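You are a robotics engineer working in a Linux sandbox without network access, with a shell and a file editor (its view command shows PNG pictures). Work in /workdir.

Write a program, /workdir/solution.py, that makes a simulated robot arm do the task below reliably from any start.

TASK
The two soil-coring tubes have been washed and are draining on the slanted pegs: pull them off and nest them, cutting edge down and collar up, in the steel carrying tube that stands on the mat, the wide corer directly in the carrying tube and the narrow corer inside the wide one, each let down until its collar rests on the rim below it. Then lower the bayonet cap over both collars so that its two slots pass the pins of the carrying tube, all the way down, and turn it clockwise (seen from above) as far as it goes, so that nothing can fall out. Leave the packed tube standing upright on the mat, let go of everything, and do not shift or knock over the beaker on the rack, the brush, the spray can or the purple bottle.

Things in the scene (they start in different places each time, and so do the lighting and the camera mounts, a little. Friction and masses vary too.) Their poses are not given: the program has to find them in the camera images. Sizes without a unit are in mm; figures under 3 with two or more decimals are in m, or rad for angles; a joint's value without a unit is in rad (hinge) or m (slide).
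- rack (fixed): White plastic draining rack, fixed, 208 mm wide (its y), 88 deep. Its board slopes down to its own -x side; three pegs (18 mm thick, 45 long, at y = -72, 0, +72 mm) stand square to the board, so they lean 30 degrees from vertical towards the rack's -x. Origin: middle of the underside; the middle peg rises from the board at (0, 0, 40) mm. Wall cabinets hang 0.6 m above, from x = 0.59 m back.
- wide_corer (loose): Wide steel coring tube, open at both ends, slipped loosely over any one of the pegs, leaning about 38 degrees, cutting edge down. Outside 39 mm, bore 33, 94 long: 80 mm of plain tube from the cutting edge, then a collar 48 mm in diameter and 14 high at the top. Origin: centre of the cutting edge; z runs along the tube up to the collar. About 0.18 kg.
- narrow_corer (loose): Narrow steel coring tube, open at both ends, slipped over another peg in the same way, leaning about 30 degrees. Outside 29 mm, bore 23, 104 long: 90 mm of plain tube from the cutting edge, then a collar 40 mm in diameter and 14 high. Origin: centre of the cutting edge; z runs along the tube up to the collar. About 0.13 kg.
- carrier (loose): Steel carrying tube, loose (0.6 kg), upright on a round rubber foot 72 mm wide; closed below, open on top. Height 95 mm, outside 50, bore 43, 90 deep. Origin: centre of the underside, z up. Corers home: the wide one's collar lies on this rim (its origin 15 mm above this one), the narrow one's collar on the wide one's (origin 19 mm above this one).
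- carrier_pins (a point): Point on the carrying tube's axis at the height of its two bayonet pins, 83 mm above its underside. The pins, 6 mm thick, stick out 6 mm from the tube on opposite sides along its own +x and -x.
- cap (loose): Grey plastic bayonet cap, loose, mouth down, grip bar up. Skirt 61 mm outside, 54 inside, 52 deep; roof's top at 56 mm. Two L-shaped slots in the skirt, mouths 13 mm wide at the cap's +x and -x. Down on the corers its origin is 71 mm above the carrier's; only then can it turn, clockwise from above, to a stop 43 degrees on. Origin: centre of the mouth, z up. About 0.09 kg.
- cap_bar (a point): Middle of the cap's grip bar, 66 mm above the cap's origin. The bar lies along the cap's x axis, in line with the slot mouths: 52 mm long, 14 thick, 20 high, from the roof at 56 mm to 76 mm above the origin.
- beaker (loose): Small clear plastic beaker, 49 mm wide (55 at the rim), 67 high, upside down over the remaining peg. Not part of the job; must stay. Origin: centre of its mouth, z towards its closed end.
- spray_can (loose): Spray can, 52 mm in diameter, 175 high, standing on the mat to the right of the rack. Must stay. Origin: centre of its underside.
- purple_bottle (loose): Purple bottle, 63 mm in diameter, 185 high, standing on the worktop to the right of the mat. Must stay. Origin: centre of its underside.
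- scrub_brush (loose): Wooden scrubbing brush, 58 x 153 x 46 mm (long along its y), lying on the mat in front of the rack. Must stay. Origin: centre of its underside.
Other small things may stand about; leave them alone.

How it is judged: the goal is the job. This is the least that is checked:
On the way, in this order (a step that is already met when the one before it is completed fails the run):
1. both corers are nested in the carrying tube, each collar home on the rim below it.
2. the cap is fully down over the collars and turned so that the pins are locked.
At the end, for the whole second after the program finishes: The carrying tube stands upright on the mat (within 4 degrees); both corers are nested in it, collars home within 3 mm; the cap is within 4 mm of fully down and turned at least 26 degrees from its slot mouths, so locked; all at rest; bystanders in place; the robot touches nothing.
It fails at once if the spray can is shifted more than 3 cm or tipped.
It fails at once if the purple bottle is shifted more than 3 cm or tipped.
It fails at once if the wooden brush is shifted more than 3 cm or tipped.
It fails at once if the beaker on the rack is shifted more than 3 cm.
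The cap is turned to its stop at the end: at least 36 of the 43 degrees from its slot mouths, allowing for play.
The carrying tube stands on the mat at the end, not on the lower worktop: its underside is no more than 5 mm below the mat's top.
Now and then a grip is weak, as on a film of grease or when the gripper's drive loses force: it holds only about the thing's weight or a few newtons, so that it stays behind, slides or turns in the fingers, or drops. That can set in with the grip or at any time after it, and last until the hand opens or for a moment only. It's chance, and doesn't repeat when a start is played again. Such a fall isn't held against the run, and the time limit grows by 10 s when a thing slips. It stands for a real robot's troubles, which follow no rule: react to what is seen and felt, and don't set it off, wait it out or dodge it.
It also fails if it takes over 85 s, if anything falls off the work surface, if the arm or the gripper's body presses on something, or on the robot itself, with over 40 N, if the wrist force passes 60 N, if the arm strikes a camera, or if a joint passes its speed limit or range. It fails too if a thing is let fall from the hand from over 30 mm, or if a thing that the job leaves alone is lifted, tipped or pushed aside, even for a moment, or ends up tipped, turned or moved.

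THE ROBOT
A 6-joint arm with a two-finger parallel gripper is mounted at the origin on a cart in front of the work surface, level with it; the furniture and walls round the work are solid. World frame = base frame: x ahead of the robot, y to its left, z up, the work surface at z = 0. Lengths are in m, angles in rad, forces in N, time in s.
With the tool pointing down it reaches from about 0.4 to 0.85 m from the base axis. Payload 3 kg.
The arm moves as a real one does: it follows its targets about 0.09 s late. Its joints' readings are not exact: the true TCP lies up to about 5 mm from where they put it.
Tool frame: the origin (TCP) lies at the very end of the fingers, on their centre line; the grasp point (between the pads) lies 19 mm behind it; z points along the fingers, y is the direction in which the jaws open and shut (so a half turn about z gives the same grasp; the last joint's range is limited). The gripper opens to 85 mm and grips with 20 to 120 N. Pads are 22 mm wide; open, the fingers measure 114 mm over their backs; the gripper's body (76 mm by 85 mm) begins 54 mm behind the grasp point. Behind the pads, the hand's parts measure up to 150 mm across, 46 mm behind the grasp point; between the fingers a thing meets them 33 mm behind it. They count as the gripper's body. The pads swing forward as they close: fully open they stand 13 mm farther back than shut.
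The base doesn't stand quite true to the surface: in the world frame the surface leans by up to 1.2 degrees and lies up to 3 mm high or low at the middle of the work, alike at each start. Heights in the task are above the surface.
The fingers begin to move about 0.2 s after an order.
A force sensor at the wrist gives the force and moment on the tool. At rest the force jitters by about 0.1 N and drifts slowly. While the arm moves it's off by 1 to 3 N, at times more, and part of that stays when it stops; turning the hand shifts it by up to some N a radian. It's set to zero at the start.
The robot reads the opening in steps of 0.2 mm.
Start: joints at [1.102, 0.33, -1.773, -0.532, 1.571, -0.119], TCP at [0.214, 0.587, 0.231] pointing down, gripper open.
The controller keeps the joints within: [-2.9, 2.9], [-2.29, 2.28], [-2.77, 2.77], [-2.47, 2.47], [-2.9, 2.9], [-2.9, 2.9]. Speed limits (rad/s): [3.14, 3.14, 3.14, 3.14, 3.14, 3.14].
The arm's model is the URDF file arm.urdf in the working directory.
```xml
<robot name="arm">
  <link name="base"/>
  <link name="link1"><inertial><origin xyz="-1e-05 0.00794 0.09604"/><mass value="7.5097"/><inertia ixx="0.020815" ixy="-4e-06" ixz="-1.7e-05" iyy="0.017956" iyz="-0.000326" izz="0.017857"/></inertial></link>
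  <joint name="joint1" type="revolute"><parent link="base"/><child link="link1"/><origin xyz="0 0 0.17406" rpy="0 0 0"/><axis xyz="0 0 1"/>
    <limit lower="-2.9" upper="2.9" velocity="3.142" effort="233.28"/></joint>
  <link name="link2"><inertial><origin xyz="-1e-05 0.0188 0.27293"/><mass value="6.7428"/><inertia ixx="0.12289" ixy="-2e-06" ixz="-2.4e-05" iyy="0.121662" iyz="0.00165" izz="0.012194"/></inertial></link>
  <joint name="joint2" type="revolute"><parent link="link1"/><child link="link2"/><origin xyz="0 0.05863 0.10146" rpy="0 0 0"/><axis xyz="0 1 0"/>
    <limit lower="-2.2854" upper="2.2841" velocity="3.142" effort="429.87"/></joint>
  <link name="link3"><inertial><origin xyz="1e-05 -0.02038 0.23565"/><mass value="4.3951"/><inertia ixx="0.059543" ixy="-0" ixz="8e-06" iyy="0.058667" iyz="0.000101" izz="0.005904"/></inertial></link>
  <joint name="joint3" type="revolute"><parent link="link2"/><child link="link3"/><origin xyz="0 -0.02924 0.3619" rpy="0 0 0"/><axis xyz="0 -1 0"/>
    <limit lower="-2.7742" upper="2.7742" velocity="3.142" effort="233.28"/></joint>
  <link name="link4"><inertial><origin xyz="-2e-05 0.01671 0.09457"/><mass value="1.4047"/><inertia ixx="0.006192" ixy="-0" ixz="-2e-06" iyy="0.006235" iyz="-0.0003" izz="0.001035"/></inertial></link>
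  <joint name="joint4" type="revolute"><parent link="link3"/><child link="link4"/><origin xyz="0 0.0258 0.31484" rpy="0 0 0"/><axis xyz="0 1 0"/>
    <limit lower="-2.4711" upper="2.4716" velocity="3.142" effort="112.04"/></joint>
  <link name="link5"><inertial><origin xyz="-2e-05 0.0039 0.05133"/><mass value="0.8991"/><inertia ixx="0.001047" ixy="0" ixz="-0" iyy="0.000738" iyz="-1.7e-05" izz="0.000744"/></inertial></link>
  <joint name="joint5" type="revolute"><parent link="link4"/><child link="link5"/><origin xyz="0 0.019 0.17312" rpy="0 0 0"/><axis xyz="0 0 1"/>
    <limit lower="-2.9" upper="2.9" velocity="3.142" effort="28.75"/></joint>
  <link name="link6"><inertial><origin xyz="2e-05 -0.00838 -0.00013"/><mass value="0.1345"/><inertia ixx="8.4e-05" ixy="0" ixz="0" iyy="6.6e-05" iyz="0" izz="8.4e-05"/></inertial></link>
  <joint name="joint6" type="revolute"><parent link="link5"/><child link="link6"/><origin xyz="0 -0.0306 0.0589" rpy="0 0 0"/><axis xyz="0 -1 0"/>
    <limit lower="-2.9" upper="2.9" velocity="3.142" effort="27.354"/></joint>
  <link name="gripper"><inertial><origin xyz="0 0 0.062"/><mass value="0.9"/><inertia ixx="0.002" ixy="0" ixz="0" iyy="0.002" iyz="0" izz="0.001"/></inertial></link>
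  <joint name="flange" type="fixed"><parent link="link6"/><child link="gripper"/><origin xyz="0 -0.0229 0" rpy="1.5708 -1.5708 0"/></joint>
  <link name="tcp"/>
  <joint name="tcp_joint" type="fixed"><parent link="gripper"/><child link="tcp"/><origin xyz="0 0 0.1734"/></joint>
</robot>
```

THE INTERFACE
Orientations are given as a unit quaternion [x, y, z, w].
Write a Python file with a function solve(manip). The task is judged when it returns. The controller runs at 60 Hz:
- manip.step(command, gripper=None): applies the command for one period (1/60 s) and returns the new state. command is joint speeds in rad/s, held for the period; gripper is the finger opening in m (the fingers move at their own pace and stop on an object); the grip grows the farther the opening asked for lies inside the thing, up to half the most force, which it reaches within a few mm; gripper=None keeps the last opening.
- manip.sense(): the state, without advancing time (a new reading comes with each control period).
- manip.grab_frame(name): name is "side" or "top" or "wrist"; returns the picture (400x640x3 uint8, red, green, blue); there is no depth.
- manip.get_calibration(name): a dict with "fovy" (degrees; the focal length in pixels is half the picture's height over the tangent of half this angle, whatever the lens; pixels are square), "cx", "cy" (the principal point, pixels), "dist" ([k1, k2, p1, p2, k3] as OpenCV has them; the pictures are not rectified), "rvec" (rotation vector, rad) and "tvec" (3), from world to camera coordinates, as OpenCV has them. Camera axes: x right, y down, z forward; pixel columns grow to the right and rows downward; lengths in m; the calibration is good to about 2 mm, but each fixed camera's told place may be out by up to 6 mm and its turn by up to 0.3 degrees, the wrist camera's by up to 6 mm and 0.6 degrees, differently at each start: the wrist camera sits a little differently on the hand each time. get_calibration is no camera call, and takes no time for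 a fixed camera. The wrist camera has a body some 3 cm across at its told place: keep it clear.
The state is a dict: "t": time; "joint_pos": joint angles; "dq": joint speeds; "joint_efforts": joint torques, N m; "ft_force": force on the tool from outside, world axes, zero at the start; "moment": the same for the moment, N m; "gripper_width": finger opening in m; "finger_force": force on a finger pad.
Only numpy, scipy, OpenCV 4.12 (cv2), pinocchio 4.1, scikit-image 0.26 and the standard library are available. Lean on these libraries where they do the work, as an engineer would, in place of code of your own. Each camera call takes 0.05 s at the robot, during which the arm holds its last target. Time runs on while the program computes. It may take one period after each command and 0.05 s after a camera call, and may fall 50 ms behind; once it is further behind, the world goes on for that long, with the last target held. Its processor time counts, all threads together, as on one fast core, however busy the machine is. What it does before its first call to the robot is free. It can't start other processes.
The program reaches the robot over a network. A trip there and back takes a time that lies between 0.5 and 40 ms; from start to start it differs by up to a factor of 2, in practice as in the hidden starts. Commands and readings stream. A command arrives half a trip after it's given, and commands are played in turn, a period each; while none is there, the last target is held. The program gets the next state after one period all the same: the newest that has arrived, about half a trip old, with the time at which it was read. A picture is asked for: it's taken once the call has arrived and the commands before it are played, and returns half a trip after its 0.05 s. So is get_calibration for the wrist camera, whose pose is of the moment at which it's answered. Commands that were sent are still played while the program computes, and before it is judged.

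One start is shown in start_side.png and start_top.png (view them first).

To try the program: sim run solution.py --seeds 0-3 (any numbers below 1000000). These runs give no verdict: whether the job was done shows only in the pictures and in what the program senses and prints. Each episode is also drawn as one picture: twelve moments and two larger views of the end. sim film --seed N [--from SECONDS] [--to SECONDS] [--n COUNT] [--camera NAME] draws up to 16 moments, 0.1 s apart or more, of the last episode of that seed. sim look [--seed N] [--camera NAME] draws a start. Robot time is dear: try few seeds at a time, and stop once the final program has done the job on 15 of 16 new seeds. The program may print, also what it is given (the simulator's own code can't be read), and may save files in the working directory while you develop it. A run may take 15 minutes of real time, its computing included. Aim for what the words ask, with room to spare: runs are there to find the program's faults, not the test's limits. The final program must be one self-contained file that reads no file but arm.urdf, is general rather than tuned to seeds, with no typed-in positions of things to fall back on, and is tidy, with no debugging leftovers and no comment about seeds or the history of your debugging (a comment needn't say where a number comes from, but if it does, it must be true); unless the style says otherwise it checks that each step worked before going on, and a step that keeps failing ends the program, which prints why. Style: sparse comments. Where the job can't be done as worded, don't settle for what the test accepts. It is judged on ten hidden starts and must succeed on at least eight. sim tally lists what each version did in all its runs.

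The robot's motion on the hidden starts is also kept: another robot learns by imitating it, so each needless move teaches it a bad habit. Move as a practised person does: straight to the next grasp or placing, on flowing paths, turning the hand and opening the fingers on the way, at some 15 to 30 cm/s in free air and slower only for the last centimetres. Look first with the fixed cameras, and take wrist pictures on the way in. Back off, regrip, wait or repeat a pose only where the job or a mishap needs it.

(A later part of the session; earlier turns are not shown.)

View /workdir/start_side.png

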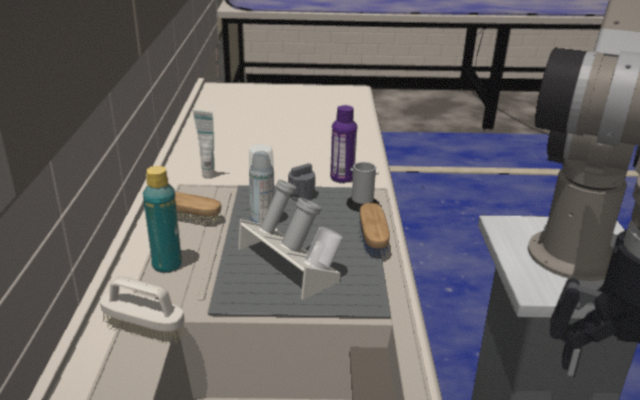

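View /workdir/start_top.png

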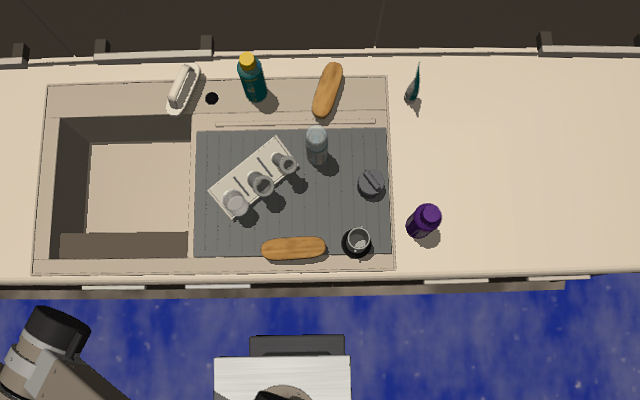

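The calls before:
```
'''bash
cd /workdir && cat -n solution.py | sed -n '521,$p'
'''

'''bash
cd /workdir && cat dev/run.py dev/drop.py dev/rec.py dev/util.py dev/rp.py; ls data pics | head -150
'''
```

```text
   521	        return fk(self.q)
   522	
   523	    @property
   524	    def actual(self):
   525	        return fk(np.array(self.state["joint_pos"]))
   526	
   527	    @property
   528	    def width(self):
   529	        return self.state["gripper_width"]
   530	
   531	    def step(self, q):
   532	        self.state = self.manip.step((q - self.q) * RATE, gripper=self.opening)
   533	        self.q = q
   534	        self.wrench += 0.5 * (np.r_[self.state["ft_force"], self.state["moment"]] - self.wrench)
   535	
   536	    def wait(self, seconds, until=lambda: False):
   537	        self.speed = 0.0
   538	        for _ in range(round(seconds * RATE)):
   539	            if until():
   540	                return True
   541	            self.step(self.q)
   542	        return False
   543	
   544	    def halt(self):
   545	        """Take the target back to where the arm is, so that its lag carries it no farther."""
   546	        here = np.array(self.state["joint_pos"])
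   547	        for q in np.linspace(self.q, here, 2 + int(np.abs(here - self.q).max() * RATE / 2))[1:]:
   548	            self.step(q)
   549	        self.speed = 0.0
   550	
   551	    def move(self, poses, grip=np.eye(4), speed=0.28, end_speed=0.0, accel=0.7, guard=None):
   552	        """Carry the hand's frame `grip` along a curve; returns False if the guard stopped it."""
   553	        path = curve([self.target @ grip, *poses])
   554	        joints = [self.q]
   555	        for T in path[1:] @ inv(grip):
   556	            joints.append(ik(T, joints[-1]))
   557	        if joint_room(np.array(joints)) < 0.02:
   558	            raise Failure("the way leads out of the arm's range")
   559	        legs = np.diff(np.c_[path[:, :3, 3], 0.05 * np.array(joints)], axis=0)
   560	        ds = np.maximum(norm(legs[:, :3], axis=1), 3 * np.abs(legs[:, 3:]).max(1)) + 1e-7
   561	        bend = norm(np.diff(legs / ds[:, None], axis=0), axis=1) * 2 / (ds[1:] + ds[:-1])
   562	        v = np.r_[self.speed, np.minimum(speed, np.sqrt(1.5 * accel / (bend + 1e-6))), end_speed]
   563	        for i in range(len(ds)):
   564	            v[i + 1] = min(v[i + 1], np.sqrt(v[i] ** 2 + 2 * accel * ds[i]))
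   565	        for i in reversed(range(len(ds))):
   566	            v[i] = min(v[i], np.sqrt(v[i + 1] ** 2 + 2 * accel * ds[i]))
   567	        s, t = np.r_[0, np.cumsum(ds)], np.r_[0, np.cumsum(2 * ds / (v[1:] + v[:-1]))]
   568	        ticks = np.linspace(0, t[-1], int(np.ceil(t[-1] * RATE)) + 1)[1:]
   569	        for q in CubicSpline(s, joints)(CubicHermiteSpline(t, s, v)(ticks)):
   570	            self.step(q)
   571	            if guard and guard():
   572	                self.speed = 0.0
   573	                return False
   574	        self.speed = v[-1]
   575	        return True
   576	
   577	    def slide(self, goal, grip, profile, gate, guard):
   578	        """Bring the frame `grip` onto the goal's z axis by the gate's height, and go on down that axis.
   579	
   580	        The profile lists (height, speed) in mm, lowest first. Returns False if the guard stopped it.
   581	        """
   582	        heights, speeds = np.transpose(profile) * MM
   583	        start = inv(goal) @ self.target @ grip
   584	        height, aside, askew = start[2, 3], start[:3, 3] * [1, 1, 0], pin.log3(start[:3, :3])
   585	        duration = 0.15 + max(norm(aside) / 0.05, norm(askew) / 0.5)
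   586	        lined_up = False
   587	
   588	        def joints(z, t):
   589	            left = (1 + np.cos(np.pi * np.clip(t / duration, 0, 1))) / 2
   590	            return ik(goal @ pose(z * Z + aside * left, askew * left) @ inv(grip), self.q)
   591	
   592	        for t in itertools.count(1 / RATE, 1 / RATE):
   593	            here = (inv(goal) @ self.actual @ grip)[:3, 3]
   594	            lined_up |= t > duration + (0 if norm(here[:2]) < 0.8 * MM else 0.8)
   595	            wanted = np.interp(height, heights, speeds)
   596	            if not lined_up:
   597	                wanted = min(wanted, max(height - gate, 0) / max(duration - t, 0.12))
   598	            self.speed += np.clip(wanted - self.speed, -0.8 / RATE, 0.5 / RATE)
   599	            height = max(height - self.speed / RATE, heights[0])
   600	            # Joints stick when they reverse; feeding their error back frees them sooner.
   601	            error = joints(here[2], t - LAG) - self.state["joint_pos"]
   602	            gain = np.where(np.abs(self.state["dq"]) < 0.005, 1.8, 0.5)
   603	            self.step(joints(height, t) + min(1, 10 * t) * (gain * error).clip(-0.01, 0.01))
   604	            if guard():
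   605	                return False
   606	            if height <= heights[0]:
   607	                self.speed = 0.0
   608	                return True
   609	
   610	    def feels(self, limit):
   611	        """A guard that trips when the wrist force has changed by more than the limit."""
   612	        zero = self.wrench[:3].copy()
   613	        return lambda: norm(self.wrench[:3] - zero) > limit
   614	
   615	
   616	# ---------------------------------------------------------------- the job
   617	
   618	def collar_grip(corer, swing, tilt):
   619	    """The corer's pose in the hand: jaws swung about its axis, then the hand tilted about theirs."""
   620	    lean = np.sin(tilt)
   621	    depth = 13 * MM - (10 * MM - 7.5 * MM * abs(lean)) * abs(lean)
   622	    hand = pose(-depth * Z, np.pi * X) @ turn(swing * Z) @ turn(-tilt * Y)
   623	    return inv(hand @ pose((-7.5 * MM * lean, 0, setback(corer.width))))
   624	
   625	
   626	def bar_grip(yaw):
   627	    """The cap's pose in the upright hand, and the width between the pads: across the bar or over its ends."""
   628	    width = (14 if abs(np.sin(yaw)) < 0.5 else 52) * MM
   629	    return inv(turn(yaw * Z) @ pose(60.5 * MM * Z, np.pi * X) @ pose(setback(width) * Z)), width
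   630	
   631	
   632	def first_roomy(options, room, enough=10 * MM):
   633	    """The first option that leaves enough room, or else the one that leaves most."""
   634	    scored = []
   635	    for option in options:
   636	        scored.append((option, room(option)))
   637	        if scored[-1][1] >= enough:
   638	            break
   639	    return best(scored)
   640	
   641	
   642	class Job:
   643	    def __init__(self, manip):
   644	        self.manip, self.arm = manip, Arm(manip)
   645	        self.lenses = {name: Lens(manip.get_calibration(name), faint)
   646	                       for name, faint in (("top", 2.5), ("side", 2.5), ("wrist", 1.2))}
   647	        top, side, wrist = (View(manip.grab_frame(name), lens) for name, lens in self.lenses.items())
   648	        self.mount = camera_mount(wrist, self.arm.actual)
   649	        self.where, self.pegs = survey(top, side)
   650	        carrier, _ = refine([top], CARRIER, self.where[CARRIER], spread((5, 5, 0), (0.5, 0.5, 0)), None, (2, 2, 2), 1.5)
   651	        self.pin_evidence = 0.5 * pin_matches(top, carrier)
   652	        self.rack_seen = self.cap_seen = False
   653	        self.carrier_views = []
   654	        self.packed = []
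   655	        self.held = self.grip = self.width = None
   656	        self.twist = 0.0
   657	
   658	    def run(self):
   659	        for thing in (WIDE, NARROW, CAP):
   660	            for _ in range(5):
   661	                try:
   662	                    if thing is CAP:
   663	                        self.close_tube()
   664	                    else:
   665	                        self.nest(thing)
   666	                    break
   667	                except Mishap as mishap:
   668	                    print(f"{thing.name}: {mishap}")
   669	                    if self.recover(thing):
   670	                        break
   671	            else:
   672	                raise Failure(f"the {thing.name} could not be put in place")
   673	            self.packed.append(thing)
   674	        print("done: the corers are nested and the cap is locked")
   675	
   676	    def nest(self, corer):
   677	        self.carry(self.pick_corer(corer))
   678	        felt = self.insert()
   679	        self.release()
   680	        if not felt:
   681	            raise Mishap("it was not felt to come home")
   682	
   683	    def close_tube(self):
   684	        way = self.pick_cap()
   685	        if not self.is_home(CAP):
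   686	            self.carry(way)
   687	            self.insert()
   688	        self.lock()
   689	        self.release()
   690	        self.arm.move([self.arm.target @ pose(-0.08 * Z)])
   691	        self.arm.wait(0.15)
   692	        view, _ = self.look()
   693	        self.where[CAP], share = locate([view], CAP, [self.where[CAP]], grid(3 * MM, MM), spread((3, 3, 3), (1, 1, 5)))
   694	        print("final", share, apply(inv(self.where[CARRIER]), self.where[CAP][:3, 3]) / MM, self.cap_turn(self.where[CAP]) / DEG)
   695	        if not self.is_home(CAP) or self.cap_turn(self.where[CAP]) < CAP_TRAVEL - 6 * DEG:
   696	            raise Mishap("it does not look locked")
   697	
   698	    # ------------------------------------------------------------ looking
   699	
   700	    def look(self):
   701	        """A wrist view, with the hand's pose at the moment of the picture."""
   702	        before = self.manip.sense()
   703	        picture = self.manip.grab_frame("wrist")
   704	        after = self.manip.sense()
   705	        track = CubicHermiteSpline(*([before[key], after[key]] for key in ("t", "joint_pos", "dq")))
   706	        hand = fk(track(max(before["t"], after["t"] - 0.05)))
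   707	        view = View(picture, self.lenses["wrist"], hand @ self.mount)
   708	        view.blockers = [(fingers(self.arm.width), hand)]
   709	        return view, hand
   710	
   711	    def see_rack(self, view):
   712	        guess = self.where[RACK]
   713	        reach, depths = (5, (0,)) if self.rack_seen else (21, (-5, 0, 5))
   714	        rack, share = locate([view], RACK, [shifted(guess, d * MM * Z) for d in depths], grid(reach * MM, 1.3 * MM),
   715	                             spread((10, 10, 10), (0.6, 0.6, 2)), tries=1)
   716	        print("rack", share, (rack - guess)[:3, 3] / MM)
   717	        if share < 0.35:
   718	            raise Failure("the rack is not where the fixed cameras showed it")
   719	        if not self.rack_seen:
   720	            self.where = {shape: shifted(T, (rack - guess)[:3, 3]) for shape, T in self.where.items()}
   721	        self.where[RACK], self.rack_seen = rack, True
   722	
   723	    def see_corer(self, view, corer):
   724	        if corer in self.pegs:
   725	            self.see_rack(view)
   726	            guesses = on_peg(self.where[RACK], self.pegs[corer], corer)
   727	            shifts, sigmas = grid(7 * MM, 0.7 * MM, *guesses[0][:3, :2].T), spread((5, 5, 2), (4, 4, 0))
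   728	        else:
   729	            guesses = [shifted(self.where[corer], d * MM * view.camera[:3, 2]) @ turn(a * DEG * X)
   730	                       for d in (-6, 0, 6) for a in (-5, 0, 5)]
   731	            shifts, sigmas = grid(15 * MM, MM, *view.camera[:3, :2].T), spread((8, 8, 8), (6, 6, 0))
   732	        T, share = locate([view], corer, guesses, shifts, sigmas)
   733	        print("corer", share, (T - guesses[0])[:3, 3] / MM, angle(T[:3, 2], Z) / DEG)
   734	        if share < 0.45:
   735	            raise Mishap("it is not where it was expected")
   736	        self.where[corer] = T
   737	
   738	    def see_cap(self, views, reach, yaws):
   739	        guesses = [self.where[CAP] @ turn(yaw * DEG * Z) for yaw in yaws]
   740	        T, share = locate(views, CAP, guesses, grid(reach * MM, MM), spread((5, 5, 1.5), (0.3, 0.3, 8)), tries=1)
   741	        print("cap", share, (T - self.where[CAP])[:3, 3] / MM, np.arctan2(T[1, 0], T[0, 0]) / DEG)
   742	        if share < 0.35:
   743	            raise Mishap("it is not where it was expected")
   744	        self.where[CAP] = T
   745	
   746	    def see_held(self, view, hand):
   747	        """Measure how the thing sits in the fingers, in which it may have slid or turned."""
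   748	        thing, expected = self.held, hand @ self.grip
   749	        pivot = hand @ pose((0, 0, -setback(self.width) - 5 * MM))
   750	        sigmas = spread((3, 3, 3), (3, 3, 3 if thing is CAP else 0))
   751	
   752	        def fit(swings, reach, tries):
   753	            guesses = [pivot @ turn(a * DEG * Y) @ inv(pivot) @ expected for a in swings]
   754	            return locate([view], thing, guesses, grid(reach * MM, 0.7 * MM, hand[:3, 0], hand[:3, 2]), sigmas, tries)
   755	
   756	        T, share = fit((-2, 0, 2), 3.5, 1)
   757	        print("held", share, pin.log6(inv(expected) @ T).vector / np.r_[[MM] * 3, [DEG] * 3])
   758	        if share < 0.6:
   759	            T, share = best([(T, share), fit(range(-60, 61, 3), 14, 5)])
   760	            print("held again", share, pin.log6(inv(expected) @ T).vector / np.r_[[MM] * 3, [DEG] * 3])
   761	        if share < 0.35:
   762	            raise Failure(f"the {thing.name} is not to be seen between the fingers")
   763	        self.grip = inv(hand) @ T
   764	        view.blockers.append((thing, T))
   765	
   766	    def see_carrier(self, view, reach):
   767	        guess = self.where[CARRIER]
   768	        view.blockers += [(shape, self.where[shape]) for shape in self.packed]
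   769	        guesses = [shifted(guess, d * MM * Z) for d in ((-4, 0, 4) if reach > 6 else (0,))]
   770	        T, share = locate([view], CARRIER, guesses, grid(reach * MM, 0.9 * MM), spread((10, 10, 5), (0.7, 0.7, 0)))
   771	        print("carrier", share, (T - guess)[:3, 3] / MM, T[:3, 2])
   772	        if share < 0.5:
   773	            if reach < 30:
   774	                return self.see_carrier(view, 30)
   775	            raise Failure("the carrying tube is not standing where it stood")
   776	        if not self.carrier_views:
   777	            cap = self.where[CAP]
   778	            self.where[CAP] = frame(cap[:3, 3] - T[:3, 2] * apply(inv(T), cap[:3, 3])[2], T[:3, 2], cap[:3, 0])
   779	        self.where[CARRIER] = T
   780	        view.blockers.append((CARRIER, T))
   781	        for shape in self.packed:
   782	            self.where[shape] = T @ pose(HOME[shape] * Z)
   783	        if self.held is NARROW:
   784	            wide, share = locate([view], WIDE, [self.where[WIDE]], grid(2 * MM, 0.5 * MM),
   785	                                 spread((2, 2, 0.3), (0.2, 0.2, 0)))
   786	            print("wide", share, apply(inv(T), wide[:3, 3]) / MM)
   787	            if share > 0.4:
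   788	                self.where[WIDE] = wide
   789	        self.carrier_views.append(view)
   790	        m = pin_matches(view, T)
   791	        print("pins", self.pins / DEG, PIN_YAWS[m.argmax()] / DEG, m.max())
   792	        self.pin_evidence += pin_matches(view, T)
   793	
   794	    @property
   795	    def pins(self):
   796	        """The pins' direction about the carrier's axis, which is where the slot mouths must be."""
   797	        return PIN_YAWS[np.argmax(self.pin_evidence)] + self.twist
< truncated lines 278-397 >
...        self.see_corer(self.look()[0], corer)
   918	        self.grasp(corer, grip, corer.width)
   919	        start = self.where[corer]
   920	        clear = shifted(start, 85 * MM * pull)
   921	        return [shifted(start, 25 * MM * pull), shifted(start, 75 * MM * pull), shifted(clear, (0.26 - clear[2, 3]) * Z)]
   922	
   923	    def pick_cap(self):
   924	        """Grasp the cap by its bar; returns the way that takes it clear."""
   925	        views = []
   926	        if not self.cap_seen:
   927	            self.cap_seen, views = True, self.carrier_views[-2:]
   928	            self.see_cap(views, 14, range(-16, 17, 8))
   929	        if self.where[CAP][0, 0] < 0:
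   930	            self.where[CAP] = self.where[CAP] @ turn(np.pi * Z)
   931	        ignore = (CAP, CARRIER, WIDE, NARROW) if self.where[CAP][2, 3] > 0.05 else (CAP,)
   932	
   933	        def room(option):
   934	            grip, width = option
   935	            return self.room(self.where[CAP] @ inv(grip), width + 16 * MM, ignore)
   936	
   937	        (grip, width), space = first_roomy([bar_grip(yaw * DEG) for yaw in (0, 90, -90)], room, -5 * MM)
   938	        print("cap grip", width, space)
   939	        if space < -14 * MM:
   940	            raise Failure("there is no room to grasp the cap")
   941	        self.approach(self.where[CAP] @ inv(grip), 60 * MM, width + 16 * MM)
   942	        self.see_cap(views + [self.look()[0]], 4 if views else 10, (0,) if views else (-8, 0, 8))
   943	        self.grasp(CAP, grip, width)
   944	        start = self.where[CAP]
   945	        return [shifted(start, 30 * MM * Z), shifted(start, (0.175 - start[2, 3]) * Z)]
   946	
   947	    # ------------------------------------------------------------ putting in
   948	
   949	    def hover(self, seat):
   950	        return seat @ pose((MOUTH[self.held] - HOME[self.held] + 22 * MM) * Z)
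   951	
   952	    def move_held(self, way, speed, end_speed, from_rest=False):
   953	        arm, start = self.arm, self.arm.target
   954	        # The pads press the thing down as they close; that force goes as soon as it is lifted.
   955	        lifted = arm.state["t"] + 0.4
   956	
   957	        def weak_at_once():
   958	            return from_rest and arm.state["finger_force"] < FIRM and norm((arm.target - start)[:3, 3]) < 35 * MM
   959	
   960	        def caught():
   961	            return norm(arm.wrench[:3]) > (16 if arm.state["t"] > lifted else 45)
   962	
   963	        if arm.move(way, self.grip, speed, end_speed, 0.5, lambda: self.slipped() or weak_at_once() or caught()):
   964	            return
   965	        if self.slipped():
   966	            raise Mishap("it slipped from the fingers")
   967	        bumped = caught()
   968	        if bumped:
   969	            arm.halt()
   970	        if from_rest and norm((arm.target - start)[:3, 3]) < 45 * MM:
   971	            arm.move([shifted(start, 2 * MM * Z)], speed=0.08, guard=arm.feels(20))
   972	            raise Mishap("it caught as it was lifted" if bumped else "the grip went weak as it was lifted")
   973	        raise Failure(f"the {self.held.name} caught on something")
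   974	
   975	    def carry(self, way):
   976	        """Take the held thing by the given poses to just above the carrier's mouth."""
   977	        hover = self.hover(self.seat())
   978	        above = hover @ pose(max(25 * MM, way[-1][2, 3] - hover[2, 3]) * Z)
   979	        way = way + by_way_of(way[-1], above, self.grip) + [above, hover @ pose(10 * MM * Z), hover]
   980	        self.move_held(way, 0.25, 0.03, from_rest=True)
   981	
   982	    def aim(self):
   983	        """Measure the held thing and the carrier in one picture; returns the thing's seat."""
   984	        for _ in range(4):
   985	            view, hand = self.look()
   986	            if self.slipped():
   987	                raise Mishap("it slipped from the fingers")
   988	            self.see_held(view, hand)
   989	            self.see_carrier(view, 5 if self.carrier_views else 16)
   990	            seat = self.seat(facing(hand))
   991	            if angle(seat[:3, 2], (hand @ self.grip)[:3, 2]) < 6 * DEG:
   992	                return seat
   993	            print(f"{self.held.name}: it has turned in the fingers")
   994	            self.move_held([self.hover(seat)], 0.15, 0)
   995	            self.arm.wait(0.2)
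   996	        raise Failure(f"the {self.held.name} keeps turning in the fingers")
   997	
   998	    def lower(self, seat):
   999	        """Let the held thing down until something is felt; returns that wrench, or None."""
  1000	        arm, lead = self.arm, pose(-self.held.length * Z)
  1001	        mouth = (MOUTH[self.held] - HOME[self.held]) / MM
  1002	        if self.held is CAP:
  1003	            profile = ((-5, 10), (1, 10), (5, 30), (18, 30), (24, 45), (55, 45), (70, 70))
  1004	        else:
  1005	            profile = ((-5, 10), (1, 10), (8, 55), (22, 120), (mouth - 28, 120), (mouth - 12, 35), (mouth + 3, 35), (mouth + 15, 70))
  1006	        zero = arm.wrench.copy()
  1007	
  1008	        def touch():
  1009	            change = arm.wrench - zero
  1010	            zero[:] += 0.02 * change
  1011	            return change[2] > 2.5 + 15 * arm.speed or norm(change[:2]) > 6 or self.slipped()
  1012	
  1013	        if arm.slide(seat @ lead, self.grip @ lead, profile, (mouth + 2) * MM, touch):
  1014	            return None
  1015	        arm.halt()
  1016	        if self.slipped():
  1017	            raise Mishap("it slipped from the fingers")
  1018	        return arm.wrench - zero
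  1019	
  1020	    def insert(self):
  1021	        """Let the held thing down to its home; returns whether it was felt to arrive there."""
  1022	        arm, thing = self.arm, self.held
  1023	        nudge, twists = np.zeros(3), iter((7, -7, 14, -14, 0, 0))
  1024	        for _ in range(6):
  1025	            seat = shifted(self.aim(), nudge)
  1026	            wrench = self.lower(seat)
  1027	            self.where[thing] = arm.actual @ self.grip
  1028	            height = apply(inv(seat), self.where[thing][:3, 3])[2]
  1029	            print("contact", apply(inv(seat), self.where[thing][:3, 3]) / MM, wrench)
  1030	            # A corer that has slid up between the pads stops early, with the pads on the rim.
  1031	            pads = apply(inv(self.grip), np.array([[x, 0, -setback(self.width)] for x in (-9 * MM, 9 * MM)]))
  1032	            early = 0 if thing is CAP else np.clip(-pads[:, 2].min() - 14 * MM, 0, 22 * MM)
  1033	            if height < early + 3 * MM:
  1034	                return wrench is not None and height < 3 * MM
  1035	            print(f"{thing.name}: it caught {height / MM:.0f} mm short of home")
  1036	            if thing is CAP and height < 19 * MM:
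  1037	                self.twist = next(twists) * DEG
  1038	            else:
  1039	                nudge = nudge + 1.3 * MM * self.way_off(wrench)
  1040	            self.move_held([self.hover(seat)], 0.1, 0)
  1041	            arm.wait(0.15)
  1042	        raise Failure(f"the {thing.name} does not go into place")
  1043	
  1044	    def way_off(self, wrench):
  1045	        """The level direction that takes the held thing off the edge on which it has landed."""
  1046	        force, moment = wrench[:3], wrench[3:]
  1047	        if norm(force[:2]) > 0.6 * force[2]:
  1048	            return unit(force * [1, 1, 0])
  1049	        end = apply(self.where[self.held], -self.held.length * Z)
  1050	        lever = end - apply(self.arm.actual, -FLANGE * Z)
  1051	        side = unit(np.cross(Z, moment - np.cross(lever, force)))
  1052	        return side if self.held is CAP else -side
  1053	
  1054	    def lock(self):
  1055	        """Turn the cap clockwise to its stop, where a little torque shows and the loose carrier turns along."""
  1056	        arm = self.arm
  1057	        start = arm.target
  1058	        left = max(CAP_TRAVEL - self.cap_turn(start @ self.grip), 0)
  1059	        running, late = [arm.wrench[5]], []
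  1060	
  1061	        def felt():
  1062	            return len(late) >= 9 and np.median(late[-9:]) - np.median(running) > 0.025
  1063	
  1064	        def guard():
  1065	            early = self.cap_turn(arm.actual @ self.grip) < CAP_TRAVEL - 6 * DEG
  1066	            (running if early else late).append(arm.wrench[5])
  1067	            return felt() or arm.wrench[5] - running[0] > 0.4
  1068	
  1069	        if left < 8 * DEG or arm.move([start @ turn((left - 2 * DEG) * Z)], speed=0.17, end_speed=0.055, guard=guard):
  1070	            arm.move([start @ turn((left + 11 * DEG) * Z)], speed=0.055, guard=guard)
  1071	        arm.wait(0.05)
  1072	        self.where[CAP] = arm.actual @ self.grip
  1073	        print("lock", felt(), self.cap_turn(self.where[CAP]) / DEG, np.median(running) - running[0], np.array(late) - np.median(running))
  1074	        # A cap that ran freely past where the stop must be has reached it, felt or not.
  1075	        ran_freely = np.median(running) - running[0] < 0.03 and self.cap_turn(self.where[CAP]) > CAP_TRAVEL + 7 * DEG
  1076	        if not (felt() or ran_freely) or abs(arm.width - self.width + 2 * MM) > 3.5 * MM:
  1077	            raise Mishap("it did not turn to its stop")
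  1078	
  1079	    def release(self):
  1080	        arm = self.arm
  1081	        arm.opening = self.width + 14 * MM
  1082	        arm.wait(1.0, lambda: arm.width > self.width + 2 * MM)
  1083	        self.held = None
  1084	
  1085	    # ------------------------------------------------------------ recovering
  1086	
  1087	    def recover(self, thing):
  1088	        """Let go and find out where the thing has got to; returns True if it is a corer and home."""
  1089	        arm = self.arm
  1090	        last = arm.actual @ self.grip if self.held else self.where[thing]
  1091	        barely_moved = self.held and norm((last - self.where[thing])[:3, 3]) < 40 * MM
  1092	        x, y, _ = apply(inv(self.where[CARRIER]), last[:3, 3])
  1093	        over_carrier = np.hypot(x, y) < 30 * MM
  1094	        if self.held:
  1095	            self.release()
  1096	        if barely_moved and not over_carrier:
  1097	            return False
  1098	        self.pegs.pop(thing, None)
  1099	        if over_carrier and thing is not CAP and self.lies_home(thing):
  1100	            return True
  1101	        for spot in (last, (self.where[RACK] + self.where[CARRIER]) / 2):
  1102	            spot = spot[:3, 3] * [1, 1, 0]
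  1103	            over = frame(spot + 0.28 * Z, -Z, X) @ turn(12 * DEG * Y) @ pose(-0.05 * X)
  1104	            self.fly([over], 85 * MM)
  1105	            arm.wait(0.4)
  1106	            view, _ = self.look()
  1107	            self.where.pop(thing, None)
  1108	            (T, peg), share = self.find_cap(view, spot) if thing is CAP else self.find_corer(view, thing, spot)
  1109	            print("found", share, peg, T[:3, 2:].T)
  1110	            if share > 0.55:
  1111	                self.where[thing] = T
  1112	                if peg is not None:
  1113	                    self.pegs[thing] = peg
  1114	                return False
  1115	        raise Failure(f"the {thing.name} is not to be found in a pose from which it can be picked up")
  1116	
  1117	    def lies_home(self, corer):
  1118	        """Look into the carrier for the corer's bore."""
  1119	        seat, _ = self.corer_seat(corer, collar_grip(corer, 0, 20 * DEG))
  1120	        self.fly([shifted(seat @ inv(collar_grip(corer, 0, 20 * DEG)), 0.08 * Z)], corer.width + 14 * MM)
  1121	        self.arm.wait(0.3)
  1122	        view, _ = self.look()
  1123	        self.see_carrier(view, 16)
  1124	        view.blockers = view.blockers[:1]
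  1125	        home = self.where[CARRIER] @ pose(HOME[corer] * Z)
  1126	        T, share = locate([view], Shape("bore", circles=corer.circles[-2:]), [home], grid(3 * MM, 0.5 * MM),
  1127	                          spread((2, 2, 0.5), (0.2, 0.2, 0)))
  1128	        print("bore", share)
  1129	        self.where[corer] = T
  1130	        return share > 0.6
  1131	
  1132	    def find_corer(self, view, corer, spot):
  1133	        """A dropped corer: back on a peg, lying, leaning or standing. Returns ((pose, peg), share)."""
  1134	        view.blockers += [(shape, T) for shape, T in self.where.items() if shape.cylinders]
  1135	        shifts, found = grid(6 * MM, 1.5 * MM), []
  1136	        for peg in {-1, 0, 1} - set(self.pegs.values()):
  1137	            T, share = locate([view], corer, on_peg(self.where[RACK], peg, corer), shifts, spread((5, 5, 2), (4, 4, 0)))
  1138	            found.append(((T, peg), share))
  1139	        floor, radius = self.where[CARRIER][2, 3], corer.width / 2
  1140	        for rise, lift in ((3, 0), (20, 0), (20, 25), (90, 0)):
  1141	            height = floor + lift * MM + (radius - 2 * MM) * np.cos(rise * DEG) + corer.length / 2 * np.sin(rise * DEG)
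  1142	            poses = [pose(height * Z, yaw * DEG * Z) @ turn((rise - 90) * DEG * Y) @ pose(corer.length / 2 * Z)
  1143	                     for yaw in (range(0, 360, 10) if rise < 90 else [0])]
  1144	            for T in scan(view, corer, poses, spot + height * Z, 0.2, 4):
  1145	                T, share = locate([view], corer, [T, T @ pose(-corer.length * Z, np.pi * X)], shifts,
  1146	                                  spread((8, 8, 8), (8, 8, 0)))
  1147	                if T[2, 2] > -0.2 and self.is_clear(apply(T, -corer.length / 2 * Z)) and len(view.edges(corer, T)[0]) > 50:
  1148	                    found.append(((frame(T[:3, 3], T[:3, 2], Z if T[2, 2] < 0.98 else X), None), share))
  1149	        return best(found)
  1150	
  1151	    def find_cap(self, view, spot):
  1152	        """A dropped cap: on the carrier, or standing on the mat. Returns ((pose, None), share)."""
  1153	        carrier, yaws = self.where[CARRIER], range(-90, 90, 10)
  1154	        guesses = [carrier @ pose(HOME[CAP] * Z + above * MM * Z, yaw * DEG * Z) for above in (0, 15) for yaw in yaws]
  1155	        found = [locate([view], CAP, guesses, grid(4 * MM, MM), spread((4, 4, 4), (2, 2, 8)), tries=4)]
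  1156	        poses = [frame(carrier[2, 3] * Z, carrier[:3, 2], X) @ turn(yaw * DEG * Z) for yaw in yaws]
  1157	        for T in scan(view, CAP, poses, spot + 0.065 * Z, 0.2, 6):
  1158	            if self.is_clear(apply(T, 0.03 * Z)):
  1159	                found.append(locate([view], CAP, [T], grid(9 * MM, 1.5 * MM), spread((8, 8, 3), (0.5, 0.5, 8))))
  1160	        T, share = best(found)
  1161	        return (T, None), share
  1162	
  1163	    def is_clear(self, point):
  1164	        return all(shape.distance(apply(inv(T), point[None])) > 5 * MM
  1165	                   for shape, T in self.where.items() if shape.cylinders)
  1166	
  1167	
  1168	def solve(manip):
  1169	    try:
  1170	        Job(manip).run()
  1171	    except Failure as failure:
  1172	        print(f"stopped: {failure}")
```

```text
import sys; sys.path[:0]=["/workdir/dev","/workdir"]
import numpy as np; np.set_printoptions(precision=3,suppress=True,linewidth=170)
import solution as S
from rec import Rec
def solve(m):
    m=Rec(m); real=S.locate
    def locate(views,shape,guesses,*a,**k):
        r=real(views,shape,guesses,*a,**k)
        m.notes.append(dict(pic=len(m.pics)-1,camera=views[-1].camera,shape=shape.name,T=r[0],share=r[1],guess=guesses[len(guesses)//2],width=m.sense()["gripper_width"])); return r
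    S.locate=locate
    try: S.solve(m)
    finally: m.save("run")
"""Test harness: opens the fingers for a moment some time after the n-th grasp."""
import sys,json,os; sys.path[:0]=["/workdir/dev","/workdir"]
import run as R, rec
def solve(m):
    plan=json.load(open("/workdir/dev/drops.json"))
    for i,(n,delay) in enumerate(plan):
        try: open("/workdir/dev/taken_%d"%i,"x").close(); break
        except FileExistsError: pass
    print("DROP",n,delay); step=rec.Rec.step; st=dict(k=0,t=None,g=1)
    def hooked(s,c,gripper=None):
        now=s.m.sense()
        if now["finger_force"]>45 and st["g"]: st["g"]=0; st["k"]+=1; st["t"]=now["t"] if st["k"]==n else st["t"]
        if now["finger_force"]<1: st["g"]=1
        if st["t"] and 0<now["t"]-st["t"]-delay+0.2<0.3: gripper=gripper+0.015
        return step(s,c,gripper)
    rec.Rec.step=hooked
    R.solve(m)
import pickle, os, numpy as np, time
class Rec:
    def __init__(s,m): s.m=m; s.log=[]; s.pics=[]; s.notes=[]; s.cal={}
    def sense(s): return s.m.sense()
    def step(s,c,gripper=None):
        st=s.m.step(c,gripper=gripper); s.log.append((np.array(c),gripper,st)); return st
    def grab_frame(s,n):
        a=s.m.sense(); p=s.m.grab_frame(n); s.pics.append(dict(name=n,pic=p,before=a,after=s.m.sense(),k=len(s.log))); return p
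    def get_calibration(s,n):
        c=s.m.get_calibration(n); s.cal.setdefault(n,c); return c
    def save(s,pre):
        k=0
        while True:
            try: open("/workdir/data/%s%03d.pkl"%(pre,k),"x").close(); break
            except FileExistsError: k+=1
        pickle.dump(dict(log=s.log,pics=s.pics,notes=s.notes,cal=s.cal),open("/workdir/data/%s%03d.pkl"%(pre,k),"wb")); print("saved",pre,k)
import pickle, cv2, numpy as np
np.set_printoptions(precision=4,suppress=True,linewidth=170)
def load(i): return pickle.load(open("/workdir/data/st%02d.pkl"%i,"rb"))
def draw(v,items,k=3,box=None,gain=1.0):
    x0,y0,x1,y1=box or (0,0,640,400)
    im=cv2.resize(np.clip(v.colour[y0:y1,x0:x1]*gain,0,255).astype(np.uint8),None,fx=k,fy=k,interpolation=cv2.INTER_CUBIC)
    for it,c in zip(items,[(255,0,0),(0,255,0),(0,200,255),(255,255,0),(255,0,255),(255,128,0)]*4):
        for u in v.edges(*it)[1]:
            cv2.circle(im,tuple(np.round(((u-(x0,y0)+0.5)*k-0.5)*16).astype(int).tolist()),14,c,-1,cv2.LINE_AA,4)
    return im
def sheet(ims,n,name="t"):
    ims=list(ims)
    while len(ims)%n: ims.append(ims[0]*0)
    cv2.imwrite("/workdir/pics/%s.png"%name,np.vstack([np.hstack(ims[i:i+n]) for i in range(0,len(ims),n)])[...,::-1])
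"""Replay a recorded run's pictures through the current vision code."""
import sys; sys.path[:0]=["/workdir/dev","/workdir"]
from solution import *
from util import *
D=pickle.load(open("data/run%03d.pkl"%int(sys.argv[1]),"rb"))
ims=[cv2.resize(np.clip(p["pic"]*1.4,0,255).astype(np.uint8),None,fx=1.5,fy=1.5,interpolation=cv2.INTER_CUBIC) for p in D["pics"][3:] if p["name"]=="wrist"]
sheet(ims,2)
data:
ex000.pkl
ex001.pkl
ex002.pkl
ex003.pkl
run000.pkl
run001.pkl
run002.pkl
run003.pkl
run004.pkl
run005.pkl
run006.pkl
run007.pkl
run008.pkl
run009.pkl
run010.pkl
run011.pkl
run012.pkl
run013.pkl
run014.pkl
run015.pkl
run016.pkl
run017.pkl
run018.pkl
run019.pkl
st00.pkl
st01.pkl
st02.pkl
st03.pkl
st04.pkl
st05.pkl
st06.pkl
st07.pkl
st08.pkl
st09.pkl
st10.pkl
st11.pkl
st12.pkl
st13.pkl
st14.pkl
st15.pkl
st16.pkl
st17.pkl
st18.pkl
st19.pkl
st20.pkl
st21.pkl
st22.pkl
st23.pkl
st24.pkl
st25.pkl
st26.pkl
st27.pkl
st28.pkl
st29.pkl
st30.pkl
st31.pkl
st32.pkl
st33.pkl
st34.pkl
st35.pkl
st36.pkl
st37.pkl
st38.pkl
st39.pkl

pics:
film_16_0.png
film_16_1.png
film_44_4.png
film_44_5.png
film_48_0.png
film_48_1.png
film_50_0.png
film_50_1.png
film_54_0.png
film_54_1.png
film_54_2.png
film_54_3.png
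film_60_0.png
film_60_2.png
film_60_4.png
film_60_5.png
film_60_6.png
film_60_7.png
film_64_10.png
film_64_11.png
film_64_8.png
film_64_9.png
look_1.png
look_2.png
look_3.png
part_0_0.png
s.png
t.png
```

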